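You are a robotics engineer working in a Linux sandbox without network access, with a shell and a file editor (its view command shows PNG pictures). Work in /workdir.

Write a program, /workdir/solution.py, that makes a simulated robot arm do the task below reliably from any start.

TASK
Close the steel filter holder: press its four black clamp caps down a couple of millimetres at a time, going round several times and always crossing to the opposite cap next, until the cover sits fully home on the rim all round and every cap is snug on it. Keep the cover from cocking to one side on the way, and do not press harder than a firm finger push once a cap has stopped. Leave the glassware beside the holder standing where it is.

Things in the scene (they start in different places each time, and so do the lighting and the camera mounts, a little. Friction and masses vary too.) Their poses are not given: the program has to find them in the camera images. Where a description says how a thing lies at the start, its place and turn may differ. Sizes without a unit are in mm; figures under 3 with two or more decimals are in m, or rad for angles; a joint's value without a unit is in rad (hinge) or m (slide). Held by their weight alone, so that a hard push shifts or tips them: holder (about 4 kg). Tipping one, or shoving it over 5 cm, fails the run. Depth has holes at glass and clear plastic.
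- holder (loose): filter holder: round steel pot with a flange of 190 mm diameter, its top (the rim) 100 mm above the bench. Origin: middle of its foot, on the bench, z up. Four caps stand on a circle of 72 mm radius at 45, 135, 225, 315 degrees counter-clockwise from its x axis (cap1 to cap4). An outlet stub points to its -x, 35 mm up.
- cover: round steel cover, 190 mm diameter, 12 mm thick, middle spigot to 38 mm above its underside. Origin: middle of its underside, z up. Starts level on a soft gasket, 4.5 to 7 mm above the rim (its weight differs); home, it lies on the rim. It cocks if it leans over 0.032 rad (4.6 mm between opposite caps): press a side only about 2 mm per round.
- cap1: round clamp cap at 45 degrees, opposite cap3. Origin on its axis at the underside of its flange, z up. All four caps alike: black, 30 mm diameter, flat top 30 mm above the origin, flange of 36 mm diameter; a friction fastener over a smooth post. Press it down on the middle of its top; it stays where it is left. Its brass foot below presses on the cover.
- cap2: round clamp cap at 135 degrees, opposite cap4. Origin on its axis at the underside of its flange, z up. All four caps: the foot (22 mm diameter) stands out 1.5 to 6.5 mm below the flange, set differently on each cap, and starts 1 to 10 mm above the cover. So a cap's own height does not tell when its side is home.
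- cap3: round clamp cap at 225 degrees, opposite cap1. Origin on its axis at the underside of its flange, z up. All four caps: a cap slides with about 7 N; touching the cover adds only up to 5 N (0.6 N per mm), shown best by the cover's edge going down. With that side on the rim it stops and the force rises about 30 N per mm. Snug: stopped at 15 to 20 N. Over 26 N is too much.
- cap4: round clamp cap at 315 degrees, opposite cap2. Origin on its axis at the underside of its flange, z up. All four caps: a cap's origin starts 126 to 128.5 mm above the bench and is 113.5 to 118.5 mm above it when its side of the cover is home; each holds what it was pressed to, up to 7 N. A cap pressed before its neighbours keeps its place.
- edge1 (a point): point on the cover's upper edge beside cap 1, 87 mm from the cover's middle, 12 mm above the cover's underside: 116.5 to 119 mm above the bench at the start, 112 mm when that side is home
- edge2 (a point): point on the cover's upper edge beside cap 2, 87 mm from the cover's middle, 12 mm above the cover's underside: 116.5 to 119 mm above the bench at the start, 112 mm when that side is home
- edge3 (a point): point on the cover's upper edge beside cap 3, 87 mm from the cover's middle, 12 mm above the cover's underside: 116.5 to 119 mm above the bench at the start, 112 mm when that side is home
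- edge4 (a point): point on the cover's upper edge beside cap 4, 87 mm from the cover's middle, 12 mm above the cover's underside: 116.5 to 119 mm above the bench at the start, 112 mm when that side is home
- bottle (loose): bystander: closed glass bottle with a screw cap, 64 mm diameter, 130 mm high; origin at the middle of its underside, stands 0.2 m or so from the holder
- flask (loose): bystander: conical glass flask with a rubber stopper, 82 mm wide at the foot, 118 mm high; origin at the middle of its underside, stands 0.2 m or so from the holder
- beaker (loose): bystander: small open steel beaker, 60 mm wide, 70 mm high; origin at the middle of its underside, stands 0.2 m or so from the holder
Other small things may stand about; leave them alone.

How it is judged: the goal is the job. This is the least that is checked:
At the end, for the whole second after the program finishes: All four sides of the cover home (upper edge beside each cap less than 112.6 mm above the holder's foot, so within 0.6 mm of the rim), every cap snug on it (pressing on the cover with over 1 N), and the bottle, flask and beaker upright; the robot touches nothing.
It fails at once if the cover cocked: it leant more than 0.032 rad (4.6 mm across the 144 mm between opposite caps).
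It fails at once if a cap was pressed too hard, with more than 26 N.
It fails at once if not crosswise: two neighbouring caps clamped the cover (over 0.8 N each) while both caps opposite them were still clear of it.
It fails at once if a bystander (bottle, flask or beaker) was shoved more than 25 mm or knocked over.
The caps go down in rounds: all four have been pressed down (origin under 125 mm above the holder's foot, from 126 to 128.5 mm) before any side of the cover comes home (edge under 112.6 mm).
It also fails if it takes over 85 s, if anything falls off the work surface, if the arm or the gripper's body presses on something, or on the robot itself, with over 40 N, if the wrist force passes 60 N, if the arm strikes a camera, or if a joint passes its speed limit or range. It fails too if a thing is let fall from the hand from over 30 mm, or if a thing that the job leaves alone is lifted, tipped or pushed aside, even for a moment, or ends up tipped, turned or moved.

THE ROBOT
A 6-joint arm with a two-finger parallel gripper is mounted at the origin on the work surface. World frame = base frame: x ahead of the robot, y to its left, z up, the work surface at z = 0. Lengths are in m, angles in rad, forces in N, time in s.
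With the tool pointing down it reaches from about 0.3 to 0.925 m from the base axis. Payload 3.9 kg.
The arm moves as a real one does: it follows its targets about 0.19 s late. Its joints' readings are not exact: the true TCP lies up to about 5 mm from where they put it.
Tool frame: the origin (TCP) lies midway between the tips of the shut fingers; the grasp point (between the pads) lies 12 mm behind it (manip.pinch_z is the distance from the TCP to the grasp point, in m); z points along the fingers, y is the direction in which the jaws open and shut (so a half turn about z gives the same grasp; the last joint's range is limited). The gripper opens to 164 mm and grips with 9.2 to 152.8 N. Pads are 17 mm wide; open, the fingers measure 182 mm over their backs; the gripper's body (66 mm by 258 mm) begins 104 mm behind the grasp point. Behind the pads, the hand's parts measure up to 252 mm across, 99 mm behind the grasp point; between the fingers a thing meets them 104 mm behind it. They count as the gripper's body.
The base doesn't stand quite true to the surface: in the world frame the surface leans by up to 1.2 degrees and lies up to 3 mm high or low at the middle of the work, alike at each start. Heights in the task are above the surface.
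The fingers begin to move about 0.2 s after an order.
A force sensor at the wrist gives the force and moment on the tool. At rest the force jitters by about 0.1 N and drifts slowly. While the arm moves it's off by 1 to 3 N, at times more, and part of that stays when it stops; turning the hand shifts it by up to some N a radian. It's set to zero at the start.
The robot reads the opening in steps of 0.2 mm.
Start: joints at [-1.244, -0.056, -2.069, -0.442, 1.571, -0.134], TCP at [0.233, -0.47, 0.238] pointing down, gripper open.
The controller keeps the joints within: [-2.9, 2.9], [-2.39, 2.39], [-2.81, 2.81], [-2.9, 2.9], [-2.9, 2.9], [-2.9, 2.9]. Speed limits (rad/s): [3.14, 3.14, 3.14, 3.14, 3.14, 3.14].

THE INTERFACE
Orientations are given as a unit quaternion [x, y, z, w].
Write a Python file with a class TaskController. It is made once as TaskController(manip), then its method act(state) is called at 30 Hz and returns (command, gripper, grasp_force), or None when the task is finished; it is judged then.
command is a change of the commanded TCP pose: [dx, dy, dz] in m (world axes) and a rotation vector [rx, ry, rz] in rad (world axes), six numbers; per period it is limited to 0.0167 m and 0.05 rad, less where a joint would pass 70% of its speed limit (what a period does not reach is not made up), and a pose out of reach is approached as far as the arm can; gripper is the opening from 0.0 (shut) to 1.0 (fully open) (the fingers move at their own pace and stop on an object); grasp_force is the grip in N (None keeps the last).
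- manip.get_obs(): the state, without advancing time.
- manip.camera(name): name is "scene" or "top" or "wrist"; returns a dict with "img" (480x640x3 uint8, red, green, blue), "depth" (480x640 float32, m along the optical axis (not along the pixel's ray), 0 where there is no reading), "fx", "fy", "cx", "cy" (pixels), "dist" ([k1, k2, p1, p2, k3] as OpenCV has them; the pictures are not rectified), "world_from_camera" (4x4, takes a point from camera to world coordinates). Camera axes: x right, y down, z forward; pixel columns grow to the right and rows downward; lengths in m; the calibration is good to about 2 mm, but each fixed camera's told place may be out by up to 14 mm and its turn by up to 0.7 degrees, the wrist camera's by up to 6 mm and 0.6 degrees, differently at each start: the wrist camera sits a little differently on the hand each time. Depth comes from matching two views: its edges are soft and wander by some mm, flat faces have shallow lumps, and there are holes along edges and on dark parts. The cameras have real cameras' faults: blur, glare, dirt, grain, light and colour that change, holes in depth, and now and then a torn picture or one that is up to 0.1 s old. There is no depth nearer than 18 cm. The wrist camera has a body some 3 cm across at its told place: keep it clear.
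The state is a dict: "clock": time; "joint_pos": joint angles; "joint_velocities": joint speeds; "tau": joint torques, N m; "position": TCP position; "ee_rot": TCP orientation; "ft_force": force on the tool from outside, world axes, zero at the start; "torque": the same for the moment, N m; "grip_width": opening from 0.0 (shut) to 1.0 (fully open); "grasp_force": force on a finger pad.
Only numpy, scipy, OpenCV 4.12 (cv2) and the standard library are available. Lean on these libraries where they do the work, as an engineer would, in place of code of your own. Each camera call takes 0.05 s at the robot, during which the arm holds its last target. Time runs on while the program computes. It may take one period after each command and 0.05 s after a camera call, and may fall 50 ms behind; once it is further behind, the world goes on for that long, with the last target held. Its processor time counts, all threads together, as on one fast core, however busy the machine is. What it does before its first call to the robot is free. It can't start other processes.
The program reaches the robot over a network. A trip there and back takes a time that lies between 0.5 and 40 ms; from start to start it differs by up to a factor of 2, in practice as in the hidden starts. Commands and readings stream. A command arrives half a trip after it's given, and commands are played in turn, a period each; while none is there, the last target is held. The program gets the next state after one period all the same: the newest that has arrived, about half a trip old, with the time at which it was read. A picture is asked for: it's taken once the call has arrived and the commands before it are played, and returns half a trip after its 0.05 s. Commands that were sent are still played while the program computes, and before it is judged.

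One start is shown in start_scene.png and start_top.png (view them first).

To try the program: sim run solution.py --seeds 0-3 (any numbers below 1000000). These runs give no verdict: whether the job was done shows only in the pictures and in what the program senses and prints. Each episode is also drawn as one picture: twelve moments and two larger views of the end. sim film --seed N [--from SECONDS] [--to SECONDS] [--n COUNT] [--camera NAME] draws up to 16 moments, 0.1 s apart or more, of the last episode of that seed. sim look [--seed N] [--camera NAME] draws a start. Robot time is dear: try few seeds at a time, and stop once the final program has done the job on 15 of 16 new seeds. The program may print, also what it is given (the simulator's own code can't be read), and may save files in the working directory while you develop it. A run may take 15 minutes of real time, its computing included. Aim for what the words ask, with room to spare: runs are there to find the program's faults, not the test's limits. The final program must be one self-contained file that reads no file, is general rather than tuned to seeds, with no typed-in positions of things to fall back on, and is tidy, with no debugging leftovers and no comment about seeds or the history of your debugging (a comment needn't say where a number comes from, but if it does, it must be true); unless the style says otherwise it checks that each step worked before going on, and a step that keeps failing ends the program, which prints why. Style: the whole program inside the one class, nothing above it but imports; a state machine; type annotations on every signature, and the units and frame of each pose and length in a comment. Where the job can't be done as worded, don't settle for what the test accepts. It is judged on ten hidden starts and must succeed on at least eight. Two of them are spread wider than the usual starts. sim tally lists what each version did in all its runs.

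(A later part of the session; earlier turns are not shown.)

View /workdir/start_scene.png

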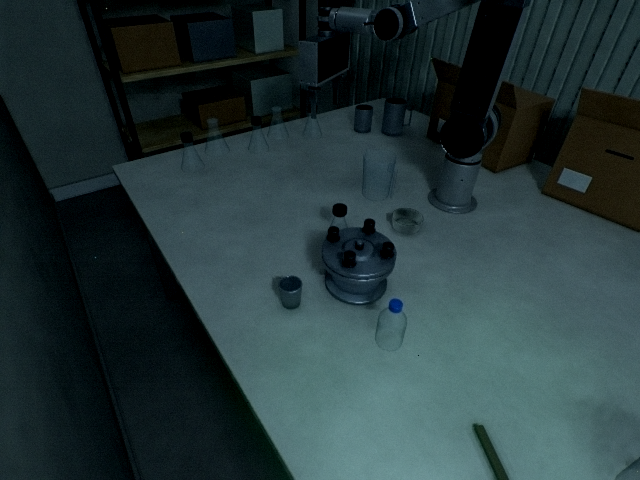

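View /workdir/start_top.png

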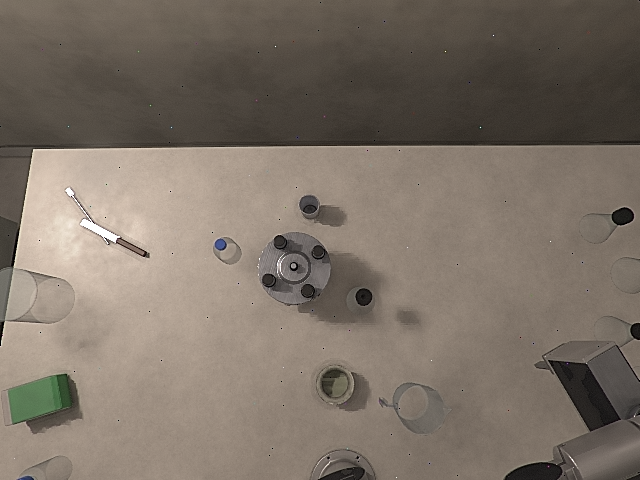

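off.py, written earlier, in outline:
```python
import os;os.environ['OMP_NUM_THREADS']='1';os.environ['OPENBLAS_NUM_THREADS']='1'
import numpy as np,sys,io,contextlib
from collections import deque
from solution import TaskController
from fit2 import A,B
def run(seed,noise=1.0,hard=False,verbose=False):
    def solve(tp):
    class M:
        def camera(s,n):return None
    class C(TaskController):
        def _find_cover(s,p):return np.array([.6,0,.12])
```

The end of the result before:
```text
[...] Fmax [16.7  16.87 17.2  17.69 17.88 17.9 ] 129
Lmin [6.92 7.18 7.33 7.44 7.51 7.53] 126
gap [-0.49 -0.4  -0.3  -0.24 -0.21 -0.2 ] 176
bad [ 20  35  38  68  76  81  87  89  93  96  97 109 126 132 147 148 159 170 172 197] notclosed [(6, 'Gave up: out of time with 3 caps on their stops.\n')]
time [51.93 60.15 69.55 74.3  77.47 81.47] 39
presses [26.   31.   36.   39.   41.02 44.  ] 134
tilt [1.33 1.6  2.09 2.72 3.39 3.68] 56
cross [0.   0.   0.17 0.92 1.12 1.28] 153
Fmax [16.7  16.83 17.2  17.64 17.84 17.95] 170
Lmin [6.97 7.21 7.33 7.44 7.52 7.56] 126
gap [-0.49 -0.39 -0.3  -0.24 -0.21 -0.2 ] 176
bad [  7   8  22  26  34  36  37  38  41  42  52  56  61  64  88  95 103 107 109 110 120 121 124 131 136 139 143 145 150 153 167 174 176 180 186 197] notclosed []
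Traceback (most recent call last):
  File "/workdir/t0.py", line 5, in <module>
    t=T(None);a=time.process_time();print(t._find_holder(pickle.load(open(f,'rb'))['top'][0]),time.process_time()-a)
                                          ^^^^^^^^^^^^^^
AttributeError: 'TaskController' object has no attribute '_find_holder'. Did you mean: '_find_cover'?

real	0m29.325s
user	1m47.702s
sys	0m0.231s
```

```bash
cd /workdir; python3 -c "
import off,numpy as np
np.set_printoptions(linewidth=170,suppress=True)
for s in (20,35,38,6): print(off.run(s,verbose=True))"
```

```text
7.2 0 2.2 0.55 2.26 [-2.7 -4.  -8.1 -7.2] [-9. -9. -9. -9.] [0. 0. 0. 0.] [0. 0.] 6.4
9.5 2 2.2 0.55 2.24 [-2.7 -4.  -5.9 -7.2] [-9. -9. -9. -9.] [0. 0. 0. 0.] [0. 0.] 6.3
11.6 1 2.2 0.55 2.23 [-2.7 -1.8 -5.9 -7.2] [-9. -9. -9. -9.] [0. 0. 0. 0.] [0. 0.] 6.4
14.0 3 2.2 0.55 2.3 [-2.7 -1.8 -5.9 -4.9] [-9. -9. -9. -9.] [0. 0. 0. 0.] [0. 0.] 6.4
15.7 0 2.2 0.55 2.18 [-0.5 -1.8 -5.9 -4.9] [-9. -9. -9. -9.] [0. 0. 0. 0.] [0. 0.] 6.5
17.6 2 2.2 0.55 2.25 [-0.5 -1.8 -3.6 -4.9] [-9. -9. -9. -9.] [0. 0. 0. 0.] [0. 0.] 6.5
19.3 1 2.2 0.55 2.18 [-0.5  0.4 -3.6 -4.9] [-9. -9. -9. -9.] [0.  0.2 0.  0. ] [0.  0.4] 6.8
21.3 3 2.2 0.55 2.29 [-0.5  0.4 -3.6 -2.6] [-9. -9. -9. -9.] [0.  0.2 0.  0. ] [0.  0.4] 6.6
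23.0 0 2.2 0.55 2.25 [ 1.7  0.4 -3.6 -2.6] [ 1.4 -9.  -9.  -9. ] [1.1 0.  0.  0. ] [2. 0.] 7.5
25.0 2 2.2 1.49 2.26 [ 1.7  0.4 -1.4 -2.6] [ 1.4 -9.  -9.  -9. ] [1.1 0.  0.  0. ] [2. 0.] 6.7
26.7 1 2.2 0.55 1.92 [ 1.7  2.3 -1.4 -2.6] [ 1.4  1.8 -9.  -9. ] [0.7 1.2 0.  0. ] [1.2 2.2] 7.2
28.6 3 2.2 1.51 2.31 [ 1.7  2.3 -1.4 -0.3] [ 1.4  1.8 -9.  -9. ] [0.7 1.2 0.  0. ] [1.2 2.2] 6.5
30.0 0 2.2 0.55 0.88 [ 2.6  2.3 -1.4 -0.3] [ 2.3  1.8 -9.  -9. ] [1.3 1.  0.  0. ] [2.3 1.8] 7.4
32.0 2 2.2 1.79 2.24 [ 2.6  2.3  0.8 -0.3] [ 2.3  1.8  0.8 -9. ] [1.5 0.7 0.6 0. ] [1.6 1.2] 7.1
33.4 1 2.2 0.55 0.84 [ 2.6  3.1  0.8 -0.3] [ 2.3  2.8  0.8 -9. ] [1.2 1.4 0.3 0. ] [1.6 2.6] 7.9
35.3 3 2.2 1.85 2.2 [2.6 3.1 0.8 1.9] [2.3 2.8 0.8 2.1] [0.3 2.2 0.  1.5] [0.6 1.2] 8.1
36.7 0 0.0 inf 0.06 [2.7 3.1 0.8 1.9] [2.4 2.8 0.8 2.1] [0.4 2.1 0.  1.5] [0.7 1.2] 6.9
38.6 2 2.2 inf 2.19 [2.7 3.1 3.  1.9] [2.4 2.8 3.1 1.9] [2.  0.5 2.2 0. ] [-0.3  0.8] 8.5
40.1 1 0.21 inf 0.23 [2.7 3.4 3.  1.9] [2.4 3.1 3.1 1.9] [1.9 0.7 2.1 0. ] [-0.3  1.3] 7.0
42.1 3 2.2 inf 2.22 [2.7 3.4 3.  4.1] [2.4 3.1 3.1 4.2] [0.  2.8 0.  3.2] [ 0.  -0.7] 9.9
43.7 0 1.85 inf 1.81 [4.5 3.4 3.  4.1] [4.2 3.1 3.1 4.2] [2.1 1.2 1.3 1.6] [ 1.4 -0.7] 8.3
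45.6 2 2.2 inf 2.2 [4.5 3.4 5.2 4.1] [4.2 3.1 5.3 4.2] [3.7 0.  4.1 0. ] [-0.7  0. ] 10.1
47.5 1 2.17 inf 2.21 [4.5 5.5 5.2 4.1] [4.2 5.3 5.3 4.2] [2.  2.3 2.4 1.5] [-0.7  1.4] 8.6
49.4 3 2.2 inf 2.15 [4.5 5.5 5.2 6.2] [4.2 5.3 5.3 6.3] [0.  4.5 0.  5.6] [-0.  -0.5] 11.8
51.2 0 2.18 inf 2.12 [6.5 5.5 5.2 6.2] [6.3 5.3 5.3 6.3] [6.9 2.5 0.9 5.3] [ 0.7 -0.3] 13.0
53.2 2 2.14 inf 1.82 [6.5 5.5 6.5 6.2] [6.3 5.3 7.1 6.3] [7.5 0.  7.6 3.7] [-0.  -0.2] 16.6
55.1 1 2.2 inf 1.74 [6.5 6.7 6.5 6.2] [6.3 7.1 7.1 6.3] [6.6 7.7 6.7 4.1] [-0.   0.1] 17.5
57.0 3 2.2 inf 1.06 [6.5 6.6 6.5 6.7] [6.3 7.1 7.1 7.4] [6.2 7.4 6.3 7.6] [-0. -0.] 17.3
58.5 0 2.2 inf 0.65 [6.7 6.6 6.5 6.7] [7.  7.1 7.1 7.4] [7.6 7.3 6.4 7.4] [ 0.1 -0. ] 16.8
60.3 2 2.2 inf 0.21 [6.7 6.6 6.7 6.7] [7.  7.1 7.3 7.4] [7.4 7.2 7.7 7.3] [-0. -0.] 17.2
61.7 1 2.2 inf -0.03 [6.7 6.7 6.7 6.7] [7.  7.1 7.3 7.4] [7.4 7.6 7.6 7.3] [-0.  0.] 17.0
63.4 3 2.2 inf -0.04 [6.7 6.7 6.7 6.7] [7.  7.1 7.3 7.4] [7.3 7.5 7.6 7.6] [-0. -0.] 16.9
Closed: all four caps are snug after 33 presses.
64.9 0 2.2 inf 0.08 [6.7 6.7 6.7 6.7] [7.1 7.1 7.3 7.4] [7.6 7.5 7.5 7.6] [ 0. -0.] 17.3
(65.56666666666551, 33, np.float64(3.0687994783228087), np.float64(1.0415607066067563), np.float64(17.25053171139521), np.float64(7.4863426675418845), np.float64(-0.32247320504842164), True, False, '')
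7.4 0 2.2 0.55 2.18 [-1.1 -4.8 -9.2 -4.9] [-9. -9. -9. -9.] [0. 0. 0. 0.] [0. 0.] 6.4
9.4 2 2.2 0.55 2.2 [-1.1 -4.8 -7.  -4.9] [-9. -9. -9. -9.] [0. 0. 0. 0.] [0. 0.] 6.5
11.6 1 2.2 0.55 2.3 [-1.1 -2.5 -7.  -4.9] [-9. -9. -9. -9.] [0. 0. 0. 0.] [0. 0.] 6.4
14.0 3 2.2 0.55 2.3 [-1.1 -2.5 -7.  -2.6] [-9. -9. -9. -9.] [0. 0. 0. 0.] [0. 0.] 6.4
15.8 0 2.2 0.55 2.17 [ 1.1 -2.5 -7.  -2.6] [-9. -9. -9. -9.] [0.7 0.  0.  0. ] [1.3 0. ] 6.9
17.6 2 2.2 0.55 2.18 [ 1.1 -2.5 -4.8 -2.6] [-9. -9. -9. -9.] [0.7 0.  0.  0. ] [1.3 0. ] 6.5
19.4 1 2.2 0.55 2.27 [ 1.1 -0.3 -4.8 -2.6] [-9. -9. -9. -9.] [0.7 0.  0.  0. ] [1.3 0. ] 6.4
21.3 3 2.2 0.55 2.23 [ 1.1 -0.3 -4.8 -0.4] [-9. -9. -9. -9.] [0.7 0.  0.  0. ] [1.3 0. ] 6.5
22.7 0 2.2 0.55 0.76 [ 1.8 -0.3 -4.8 -0.4] [ 2. -9. -9. -9.] [1.2 0.  0.  0. ] [2.1 0. ] 8.2
24.6 2 2.2 1.86 2.2 [ 1.8 -0.3 -2.7 -0.4] [ 2. -9. -9. -9.] [1.2 0.  0.  0. ] [2.1 0. ] 6.6
26.4 1 2.2 0.55 2.19 [ 1.8  1.9 -2.7 -0.4] [ 2. -9. -9. -9.] [0.8 0.9 0.  0. ] [1.5 1.7] 6.9
28.2 3 2.2 0.55 1.9 [ 1.8  1.9 -2.7  1.5] [ 2.1 -9.  -9.   2.2] [0.2 1.5 0.  1.2] [0.4 0.4] 7.8
29.6 0 0.0 inf 0.04 [ 1.9  1.9 -2.7  1.5] [ 2.1 -9.  -9.   2.2] [0.3 1.4 0.  1.2] [0.5 0.4] 6.7
31.4 2 2.2 1.55 2.19 [ 1.9  1.9 -0.5  1.5] [ 2.1 -9.  -9.   2.2] [0.3 1.4 0.  1.2] [0.5 0.4] 6.5
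32.9 1 2.2 1.66 0.88 [ 1.9  2.8 -0.5  1.5] [ 2.1  2.7 -9.   1.6] [0.  2.1 0.  1.5] [0.  1.2] 8.7
34.6 3 0.99 inf 1.06 [ 1.9  2.8 -0.5  2.6] [ 2.   2.7 -9.   2.6] [0.  2.3 0.  2.2] [0.  0.2] 8.5
36.2 0 2.2 0.55 1.83 [ 3.7  2.8 -0.5  2.6] [ 3.8  2.7 -9.   2.6] [1.2 1.7 0.  1.6] [2.2 0.2] 7.7
38.1 2 2.2 1.88 2.27 [3.7 2.8 1.8 2.6] [3.8 2.7 1.7 2.6] [2.3 0.6 1.3 0.5] [1.8 0.2] 7.7
39.6 1 0.96 inf 1.01 [3.7 3.8 1.8 2.6] [3.8 3.8 1.7 2.6] [0.7 2.7 0.  2. ] [1.3 1.2] 9.1
41.5 3 2.2 inf 2.17 [3.7 3.8 1.8 4.7] [3.8 3.8 1.7 4.7] [0.  3.3 0.  3.8] [ 0.  -0.9] 10.0
42.9 0 0.0 inf 0.1 [3.8 3.8 1.8 4.7] [3.9 3.8 1.7 4.7] [0.  3.3 0.  3.8] [ 0.  -0.9] 6.5
44.7 2 2.2 inf 2.19 [3.8 3.8 4.  4.7] [3.9 3.8 3.9 4.7] [0.  3.3 0.  3.8] [-0.1 -0.9] 6.5
46.6 1 2.07 inf 1.89 [3.8 5.4 4.  4.7] [3.9 5.7 3.9 4.7] [0.  7.6 0.  3.9] [0.  0.4] 15.6
48.4 3 2.2 inf 1.16 [3.8 5.4 4.  5.4] [3.9 5.7 3.9 5.9] [0.  7.5 0.  7.6] [-0. -0.] 17.5
50.2 0 2.2 inf 2.03 [5.6 5.4 4.  5.4] [6.  5.7 3.9 5.9] [7.6 6.5 0.  6.6] [ 0.2 -0. ] 15.3
52.2 2 2.2 inf 1.97 [5.5 5.4 5.6 5.4] [6.  5.7 5.9 5.9] [7.5 5.5 7.9 5.7] [-0. -0.] 16.7
53.8 1 2.2 inf 0.38 [5.5 5.6 5.5 5.4] [6.  6.  5.9 5.9] [7.2 7.7 7.3 5.8] [-0.   0.1] 17.7
55.5 3 2.2 inf 0.2 [5.5 5.6 5.5 5.6] [6.  6.  5.9 6.1] [7.  7.4 7.1 7.7] [-0. -0.] 17.7
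57.0 0 2.2 inf 0.3 [5.6 5.6 5.5 5.6] [6.3 6.  5.9 6.1] [7.5 7.3 7.1 7.6] [ 0. -0.] 17.7
Closed: all four caps are snug after 30 presses.
58.6 2 2.2 inf 0.11 [5.6 5.6 5.7 5.6] [6.3 6.  6.  6.1] [7.4 7.1 8.8 7.4] [-0. -0.] 17.8
(59.299999999999194, 30, np.float64(2.2832015312791416), np.float64(0.8525148121567546), np.float64(17.882247221624255), np.float64(7.2831267449940285), np.float64(-0.26067468973496816), True, False, '')
6.2 0 2.2 0.55 2.12 [-1.3 -7.1 -6.5 -3.1] [-9. -9. -9. -9.] [0. 0. 0. 0.] [0. 0.] 6.4
8.5 2 2.2 0.55 2.14 [-1.3 -7.1 -4.4 -3.1] [-9. -9. -9. -9.] [0. 0. 0. 0.] [0. 0.] 6.5
10.6 1 2.2 0.55 2.1 [-1.3 -5.  -4.4 -3.1] [-9. -9. -9. -9.] [0. 0. 0. 0.] [0. 0.] 6.6
13.0 3 2.2 0.55 2.16 [-1.3 -5.  -4.4 -1. ] [-9. -9. -9. -9.] [0. 0. 0. 0.] [0. 0.] 6.5
14.8 0 2.2 0.55 2.16 [ 0.9 -5.  -4.4 -1. ] [-9. -9. -9. -9.] [0.5 0.  0.  0. ] [1.1 0. ] 6.9
16.7 2 2.2 0.55 2.15 [ 0.9 -5.  -2.3 -1. ] [-9. -9. -9. -9.] [0.5 0.  0.  0. ] [1.1 0. ] 6.3
18.5 1 2.2 0.55 2.19 [ 0.9 -2.9 -2.3 -1. ] [-9. -9. -9. -9.] [0.5 0.  0.  0. ] [1.1 0. ] 6.6
20.4 3 2.2 0.55 2.12 [ 0.9 -2.9 -2.3  1.2] [-9. -9. -9. -9.] [0.4 0.  0.  0.6] [ 0.7 -1.2] 6.8
21.9 0 2.2 0.55 0.94 [ 1.8 -2.9 -2.3  1.2] [ 1.7 -9.  -9.  -9. ] [1.  0.  0.  0.4] [ 2.  -0.8] 7.5
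23.8 2 2.2 1.63 2.13 [ 1.8 -2.9 -0.2  1.2] [ 1.7 -9.  -9.  -9. ] [1.  0.  0.1 0.3] [ 1.9 -0.7] 6.5
25.5 1 2.2 0.55 2.03 [ 1.8 -0.8 -0.2  1.2] [ 1.7 -9.  -9.  -9. ] [1.  0.  0.1 0.3] [ 1.9 -0.7] 6.5
27.1 3 2.2 0.55 0.89 [ 1.8 -0.8 -0.2  2. ] [ 1.8 -9.  -9.   1.8] [0.8 0.  0.  1. ] [ 1.6 -2. ] 7.3
28.7 0 0.0 inf 0.01 [ 1.8 -0.8 -0.2  2. ] [ 1.8 -9.  -9.   1.8] [0.8 0.  0.  1. ] [ 1.6 -2. ] 6.9
30.5 2 2.2 1.4 2.06 [ 1.8 -0.8  1.9  2. ] [ 1.8 -9.   2.   1.8] [1.5 0.  1.5 0.3] [-0.  -0.6] 8.0
32.3 1 2.2 0.66 2.17 [1.8 1.4 1.9 2. ] [ 1.8 -9.   2.   1.8] [1.5 0.  1.5 0.3] [-0.  -0.6] 6.4
33.9 3 2.2 0.55 0.73 [1.8 1.4 1.9 2.8] [ 1.8 -9.   2.   2.7] [0.  1.5 0.  2.1] [ 0.  -1.3] 8.2
35.3 0 0.8 inf 0.54 [2.4 1.4 1.9 2.8] [ 2.2 -9.   2.   2.6] [1.4 0.2 1.2 0.9] [ 0.5 -1.3] 7.5
36.8 2 0.63 inf 0.51 [2.4 1.4 2.4 2.8] [ 2.2 -9.   2.4  2.6] [1.9 0.  1.8 0.5] [ 0. -1.] 8.0
38.4 1 2.2 1.04 1.33 [2.4 2.6 2.4 2.8] [2.2 2.7 2.4 2.5] [0.  2.3 0.  2.4] [ 0.  -0.1] 8.5
40.1 3 1.35 inf 1.29 [2.4 2.6 2.4 4. ] [2.2 2.7 2.4 3.8] [0.  2.6 0.  3.2] [ 0.  -1.3] 9.5
41.7 0 1.36 inf 1.2 [3.6 2.6 2.4 4. ] [3.4 2.7 2.4 3.8] [0.4 2.4 0.  3.1] [ 0.9 -1.3] 6.8
43.6 2 2.06 inf 1.93 [3.6 2.6 4.3 4. ] [3.4 2.7 4.4 3.8] [3.1 0.  3.5 0.3] [-0.7 -0.7] 9.9
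45.3 1 2.16 inf 1.99 [3.6 4.6 4.3 4. ] [3.4 4.7 4.4 3.8] [0.  3.8 0.3 3.5] [-0.5  0.6] 10.1
47.2 3 2.03 inf 1.94 [3.6 4.6 4.3 5.9] [3.4 4.7 4.4 5.7] [0.  4.3 0.  4.9] [ 0.  -1.3] 11.1
48.9 0 2.07 inf 1.96 [5.5 4.6 4.3 5.9] [5.3 4.7 4.4 5.7] [0.6 4.1 0.  4.7] [ 1.1 -1.3] 7.1
50.9 2 2.09 inf 2.01 [5.5 4.6 6.3 5.9] [5.3 4.7 6.4 5.7] [4.8 0.  5.2 0.4] [-0.7 -0.8] 11.7
52.6 1 2.1 inf 1.91 [5.5 6.5 6.3 5.9] [5.3 6.6 6.4 5.7] [0.6 4.9 1.  4.6] [-0.7  0.6] 10.9
54.6 3 2.0 inf 1.69 [5.5 6.5 6.3 7.5] [5.3 6.6 6.4 7.4] [0.  5.8 0.  7.7] [-0.  -0.8] 14.6
56.4 0 2.12 inf 1.9 [7.4 6.5 6.3 7.5] [7.2 6.6 6.4 7.4] [5.5 3.4 1.1 7.3] [ 0.7 -0.6] 12.2
58.3 2 1.98 inf 1.62 [7.4 6.5 7.6 7.5] [7.2 6.6 8.  7.4] [6.2 0.  7.7 5.3] [-0.1 -0.3] 15.8
60.2 1 2.2 inf 1.6 [7.4 7.7 7.6 7.5] [7.2 8.2 8.  7.4] [4.8 7.7 6.4 6. ] [-0.1  0.1] 17.4
61.9 3 2.2 inf 0.44 [7.4 7.6 7.6 7.7] [7.2 8.2 8.  7.9] [4.6 7.4 6.2 7.6] [-0.1 -0. ] 17.1
63.5 0 2.2 inf 0.72 [7.7 7.6 7.6 7.7] [8.  8.2 8.  7.9] [7.6 7.  6.4 7.2] [ 0. -0.] 17.0
65.3 2 2.2 inf 0.23 [7.7 7.6 7.7 7.7] [8.  8.2 8.2 7.9] [7.3 6.9 7.6 7.1] [-0. -0.] 16.9
66.8 1 2.2 inf 0.01 [7.7 7.7 7.7 7.7] [8.  8.3 8.2 7.9] [7.2 7.7 7.5 7.1] [-0.  0.] 17.2
68.5 3 2.2 inf 0.08 [7.7 7.7 7.7 7.7] [8.  8.3 8.2 8. ] [7.2 7.4 7.5 7.5] [-0. -0.] 17.0
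Closed: all four caps are snug after 37 presses.
70.1 0 2.2 inf 0.04 [7.7 7.7 7.7 7.7] [8.  8.3 8.2 8. ] [7.6 7.3 7.3 7.5] [ 0. -0.] 17.2
(70.76666666666522, 37, np.float64(2.607386923457939), np.float64(0.8457745354405214), np.float64(17.139375097718244), np.float64(7.325311608944804), np.float64(-0.24497675817253883), True, False, '')
6.7 0 2.2 0.55 2.08 [-4.5 -7.  -2.1 -7.2] [-9. -9. -9. -9.] [0. 0. 0. 0.] [0. 0.] 6.4
9.0 2 2.2 0.55 2.14 [-4.5 -7.  -0.  -7.2] [-9. -9. -9. -9.] [0. 0. 0. 0.] [0. 0.] 6.3
11.4 1 2.2 0.55 2.17 [-4.5 -4.8 -0.  -7.2] [-9. -9. -9. -9.] [0. 0. 0. 0.] [0. 0.] 6.6
13.8 3 2.2 0.55 2.15 [-4.5 -4.8 -0.  -5.1] [-9. -9. -9. -9.] [0. 0. 0. 0.] [0. 0.] 6.3
15.6 0 2.2 0.55 2.12 [-2.3 -4.8 -0.  -5.1] [-9. -9. -9. -9.] [0. 0. 0. 0.] [0. 0.] 6.6
17.2 2 2.2 0.55 1.26 [-2.3 -4.8  1.2 -5.1] [-9.  -9.   1.4 -9. ] [0.  0.  0.8 0. ] [-1.5  0. ] 7.4
19.0 1 2.2 0.55 2.13 [-2.3 -2.7  1.2 -5.1] [-9.  -9.   1.4 -9. ] [0.  0.  0.8 0. ] [-1.5  0. ] 6.5
20.8 3 2.2 0.55 2.18 [-2.3 -2.7  1.2 -2.9] [-9.  -9.   1.4 -9. ] [0.  0.  0.8 0. ] [-1.5  0. ] 6.6
22.5 0 2.2 1.49 2.07 [-0.2 -2.7  1.2 -2.9] [-9.  -9.   1.4 -9. ] [0.1 0.  0.8 0. ] [-1.4  0. ] 6.5
24.0 2 0.0 inf -0.01 [-0.2 -2.7  1.2 -2.9] [-9.  -9.   1.4 -9. ] [0.1 0.  0.8 0. ] [-1.4  0. ] 6.1
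25.7 1 2.2 0.55 2.15 [-0.2 -0.5  1.2 -2.9] [-9.  -9.   1.4 -9. ] [0.1 0.  0.8 0. ] [-1.4  0. ] 6.5
27.5 3 2.2 0.55 2.0 [-0.2 -0.5  1.2 -0.9] [-9.  -9.   1.4 -9. ] [0.1 0.  0.8 0. ] [-1.4  0. ] 6.6
29.3 0 2.2 1.49 2.14 [ 1.9 -0.5  1.2 -0.9] [ 2.1 -9.   1.4 -9. ] [1.5 0.  1.2 0. ] [0.6 0. ] 8.0
30.9 2 1.17 inf 1.05 [ 1.9 -0.5  2.3 -0.9] [ 2.1 -9.   2.4 -9. ] [1.7 0.  1.9 0. ] [-0.4  0. ] 8.4
32.7 1 2.2 0.55 2.16 [ 1.9  1.6  2.3 -0.9] [ 2.1 -9.   2.4 -9. ] [1.7 0.  1.9 0. ] [-0.4  0. ] 6.6
34.7 3 2.2 0.55 1.79 [1.9 1.6 2.3 0.9] [ 2.1 -9.   2.4 -9. ] [1.7 0.  1.9 0. ] [-0.4  0. ] 6.9
36.0 0 0.54 inf 0.17 [2.1 1.6 2.3 0.9] [ 2.2 -9.   2.4 -9. ] [1.8 0.  2.  0. ] [-0.2  0. ] 8.0
37.6 2 0.16 inf 0.07 [2.1 1.6 2.3 0.9] [ 2.2 -9.   2.5 -9. ] [1.9 0.  2.  0. ] [-0.3  0. ] 8.6
39.3 1 2.2 0.55 1.52 [2.1 3.1 2.3 0.9] [ 2.2  3.2  2.5 -9. ] [1.4 1.  1.5 0. ] [-0.3  2. ] 7.3
40.9 3 2.2 1.6 1.25 [2.1 3.1 2.3 2.1] [ 2.2 -0.9  2.5  4. ] [0.  2.6 0.  2.1] [0. 1.] 8.6
42.5 0 1.35 inf 1.26 [3.3 3.1 2.3 2.1] [ 3.4 -3.9  2.5  4. ] [2.5 0.5 2.  0. ] [0.9 1. ] 9.1
44.3 2 1.97 inf 1.91 [3.3 3.1 4.2 2.1] [ 3.4 -3.9  4.4  4. ] [3.1 0.  3.5 0. ] [-0.9  0. ] 9.9
46.1 1 2.2 inf 2.05 [3.3 5.2 4.2 2.1] [ 3.4 -1.9  4.4  4. ] [2.  1.9 2.5 0.4] [-0.9  2.9] 8.4
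47.6 3 0.0 inf -0.01 [3.3 5.2 4.2 2.1] [ 3.4 -1.9  4.4  4. ] [2.  1.9 2.5 0.4] [-0.9  2.9] 6.2
49.3 0 2.14 inf 2.02 [5.3 5.2 4.2 2.1] [ 5.4 -1.9  4.4  4. ] [4.1 0.7 3.6 0. ] [1.  1.4] 10.4
51.2 2 2.08 inf 1.91 [5.3 5.2 6.1 2.1] [ 5.4 -1.9  6.3  4. ] [4.8 0.  5.2 0. ] [-0.8  0. ] 11.7
53.0 1 2.2 inf 1.97 [5.3 7.1 6.1 2.1] [5.4 0.1 6.3 4. ] [3.8 3.4 4.5 0. ] [-0.7  3. ] 9.6
54.5 3 0.0 inf -0.02 [5.3 7.1 6.1 2.1] [5.4 0.1 6.3 4. ] [3.8 3.4 4.5 0. ] [-0.7  3. ] 6.4
56.3 0 2.03 inf 1.9 [7.2 7.1 6.1 2.1] [7.3 0.1 6.3 4. ] [6.3 2.7 4.7 0. ] [0.9 1.5] 13.1
58.2 2 2.06 inf 1.75 [7.2 7.1 7.8 2.1] [7.3 0.1 8.1 4. ] [5.8 1.6 7.7 0. ] [-0.4  0.3] 14.6
60.1 1 2.2 inf 1.42 [7.2 8.  7.7 2.1] [7.3 1.5 8.1 4. ] [5.1 7.6 7.7 0. ] [-0.3  0.9] 16.7
61.9 3 2.2 inf 2.09 [7.2 8.  7.7 4.2] [7.3 1.5 8.1 6.1] [5.1 7.6 7.7 0. ] [-0.3  0.9] 6.8
63.7 0 2.2 inf 1.13 [8.  8.  7.7 4.2] [8.4 1.5 8.1 6.1] [8.7 7.4 6.9 0. ] [0.1 0.4] 16.9
65.4 2 2.2 inf 0.42 [7.8 8.  7.8 4.2] [8.4 1.5 8.5 6.1] [7.5 7.5 7.6 0. ] [-0.   0.4] 16.4
66.9 1 2.2 inf 0.01 [7.8 8.5 7.8 4.2] [8.4 1.5 8.5 6.1] [ 7.4 10.5  7.5  0. ] [-0.   0.6] 17.1
68.7 3 2.2 inf 2.06 [7.8 8.1 7.8 6.3] [8.4 1.5 8.5 8.1] [7.5 7.6 7.6 0. ] [-0.   0.4] 6.7
70.3 0 2.2 inf 0.04 [8.2 8.1 7.8 6.3] [8.5 1.5 8.5 8.1] [10.1  7.4  7.6  0. ] [0.1 0.3] 16.8
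71.9 2 2.2 inf -0.04 [7.9 8.1 7.9 6.3] [8.5 1.5 8.5 8.1] [7.7 7.6 7.6 0. ] [0.  0.4] 16.9
73.5 1 2.2 inf 0.0 [7.9 8.1 7.9 6.3] [8.5 1.5 8.5 8.1] [7.7 7.7 7.6 0. ] [0.  0.4] 16.9
75.4 3 2.2 inf 1.95 [7.9 8.  7.9 8. ] [ 8.5  1.5  8.5 10.1] [6.5 7.6 6.5 7.6] [ 0. -0.] 15.0
76.9 0 2.2 inf 0.11 [8.3 8.  7.9 8. ] [ 8.6  1.5  8.5 10.1] [9.6 7.2 6.7 7.2] [ 0.1 -0. ] 16.6
78.5 2 2.2 inf 0.16 [8. 8. 8. 8.] [ 8.6  1.5  8.7 10.1] [7.4 7.3 7.6 7.4] [-0. -0.] 16.9
Gave up: out of time with 3 caps on their stops.
80.1 1 2.2 inf -0.14 [8. 8. 8. 8.] [ 8.6  1.5  8.7 10.1] [7.4 7.6 7.5 7.4] [-0.  0.] 16.7
(80.76666666666465, 43, np.float64(3.093719971817927), 0, np.float64(16.80081045542167), np.float64(7.381155004134696), np.float64(-0.28351210466261395), True, False, '')
```

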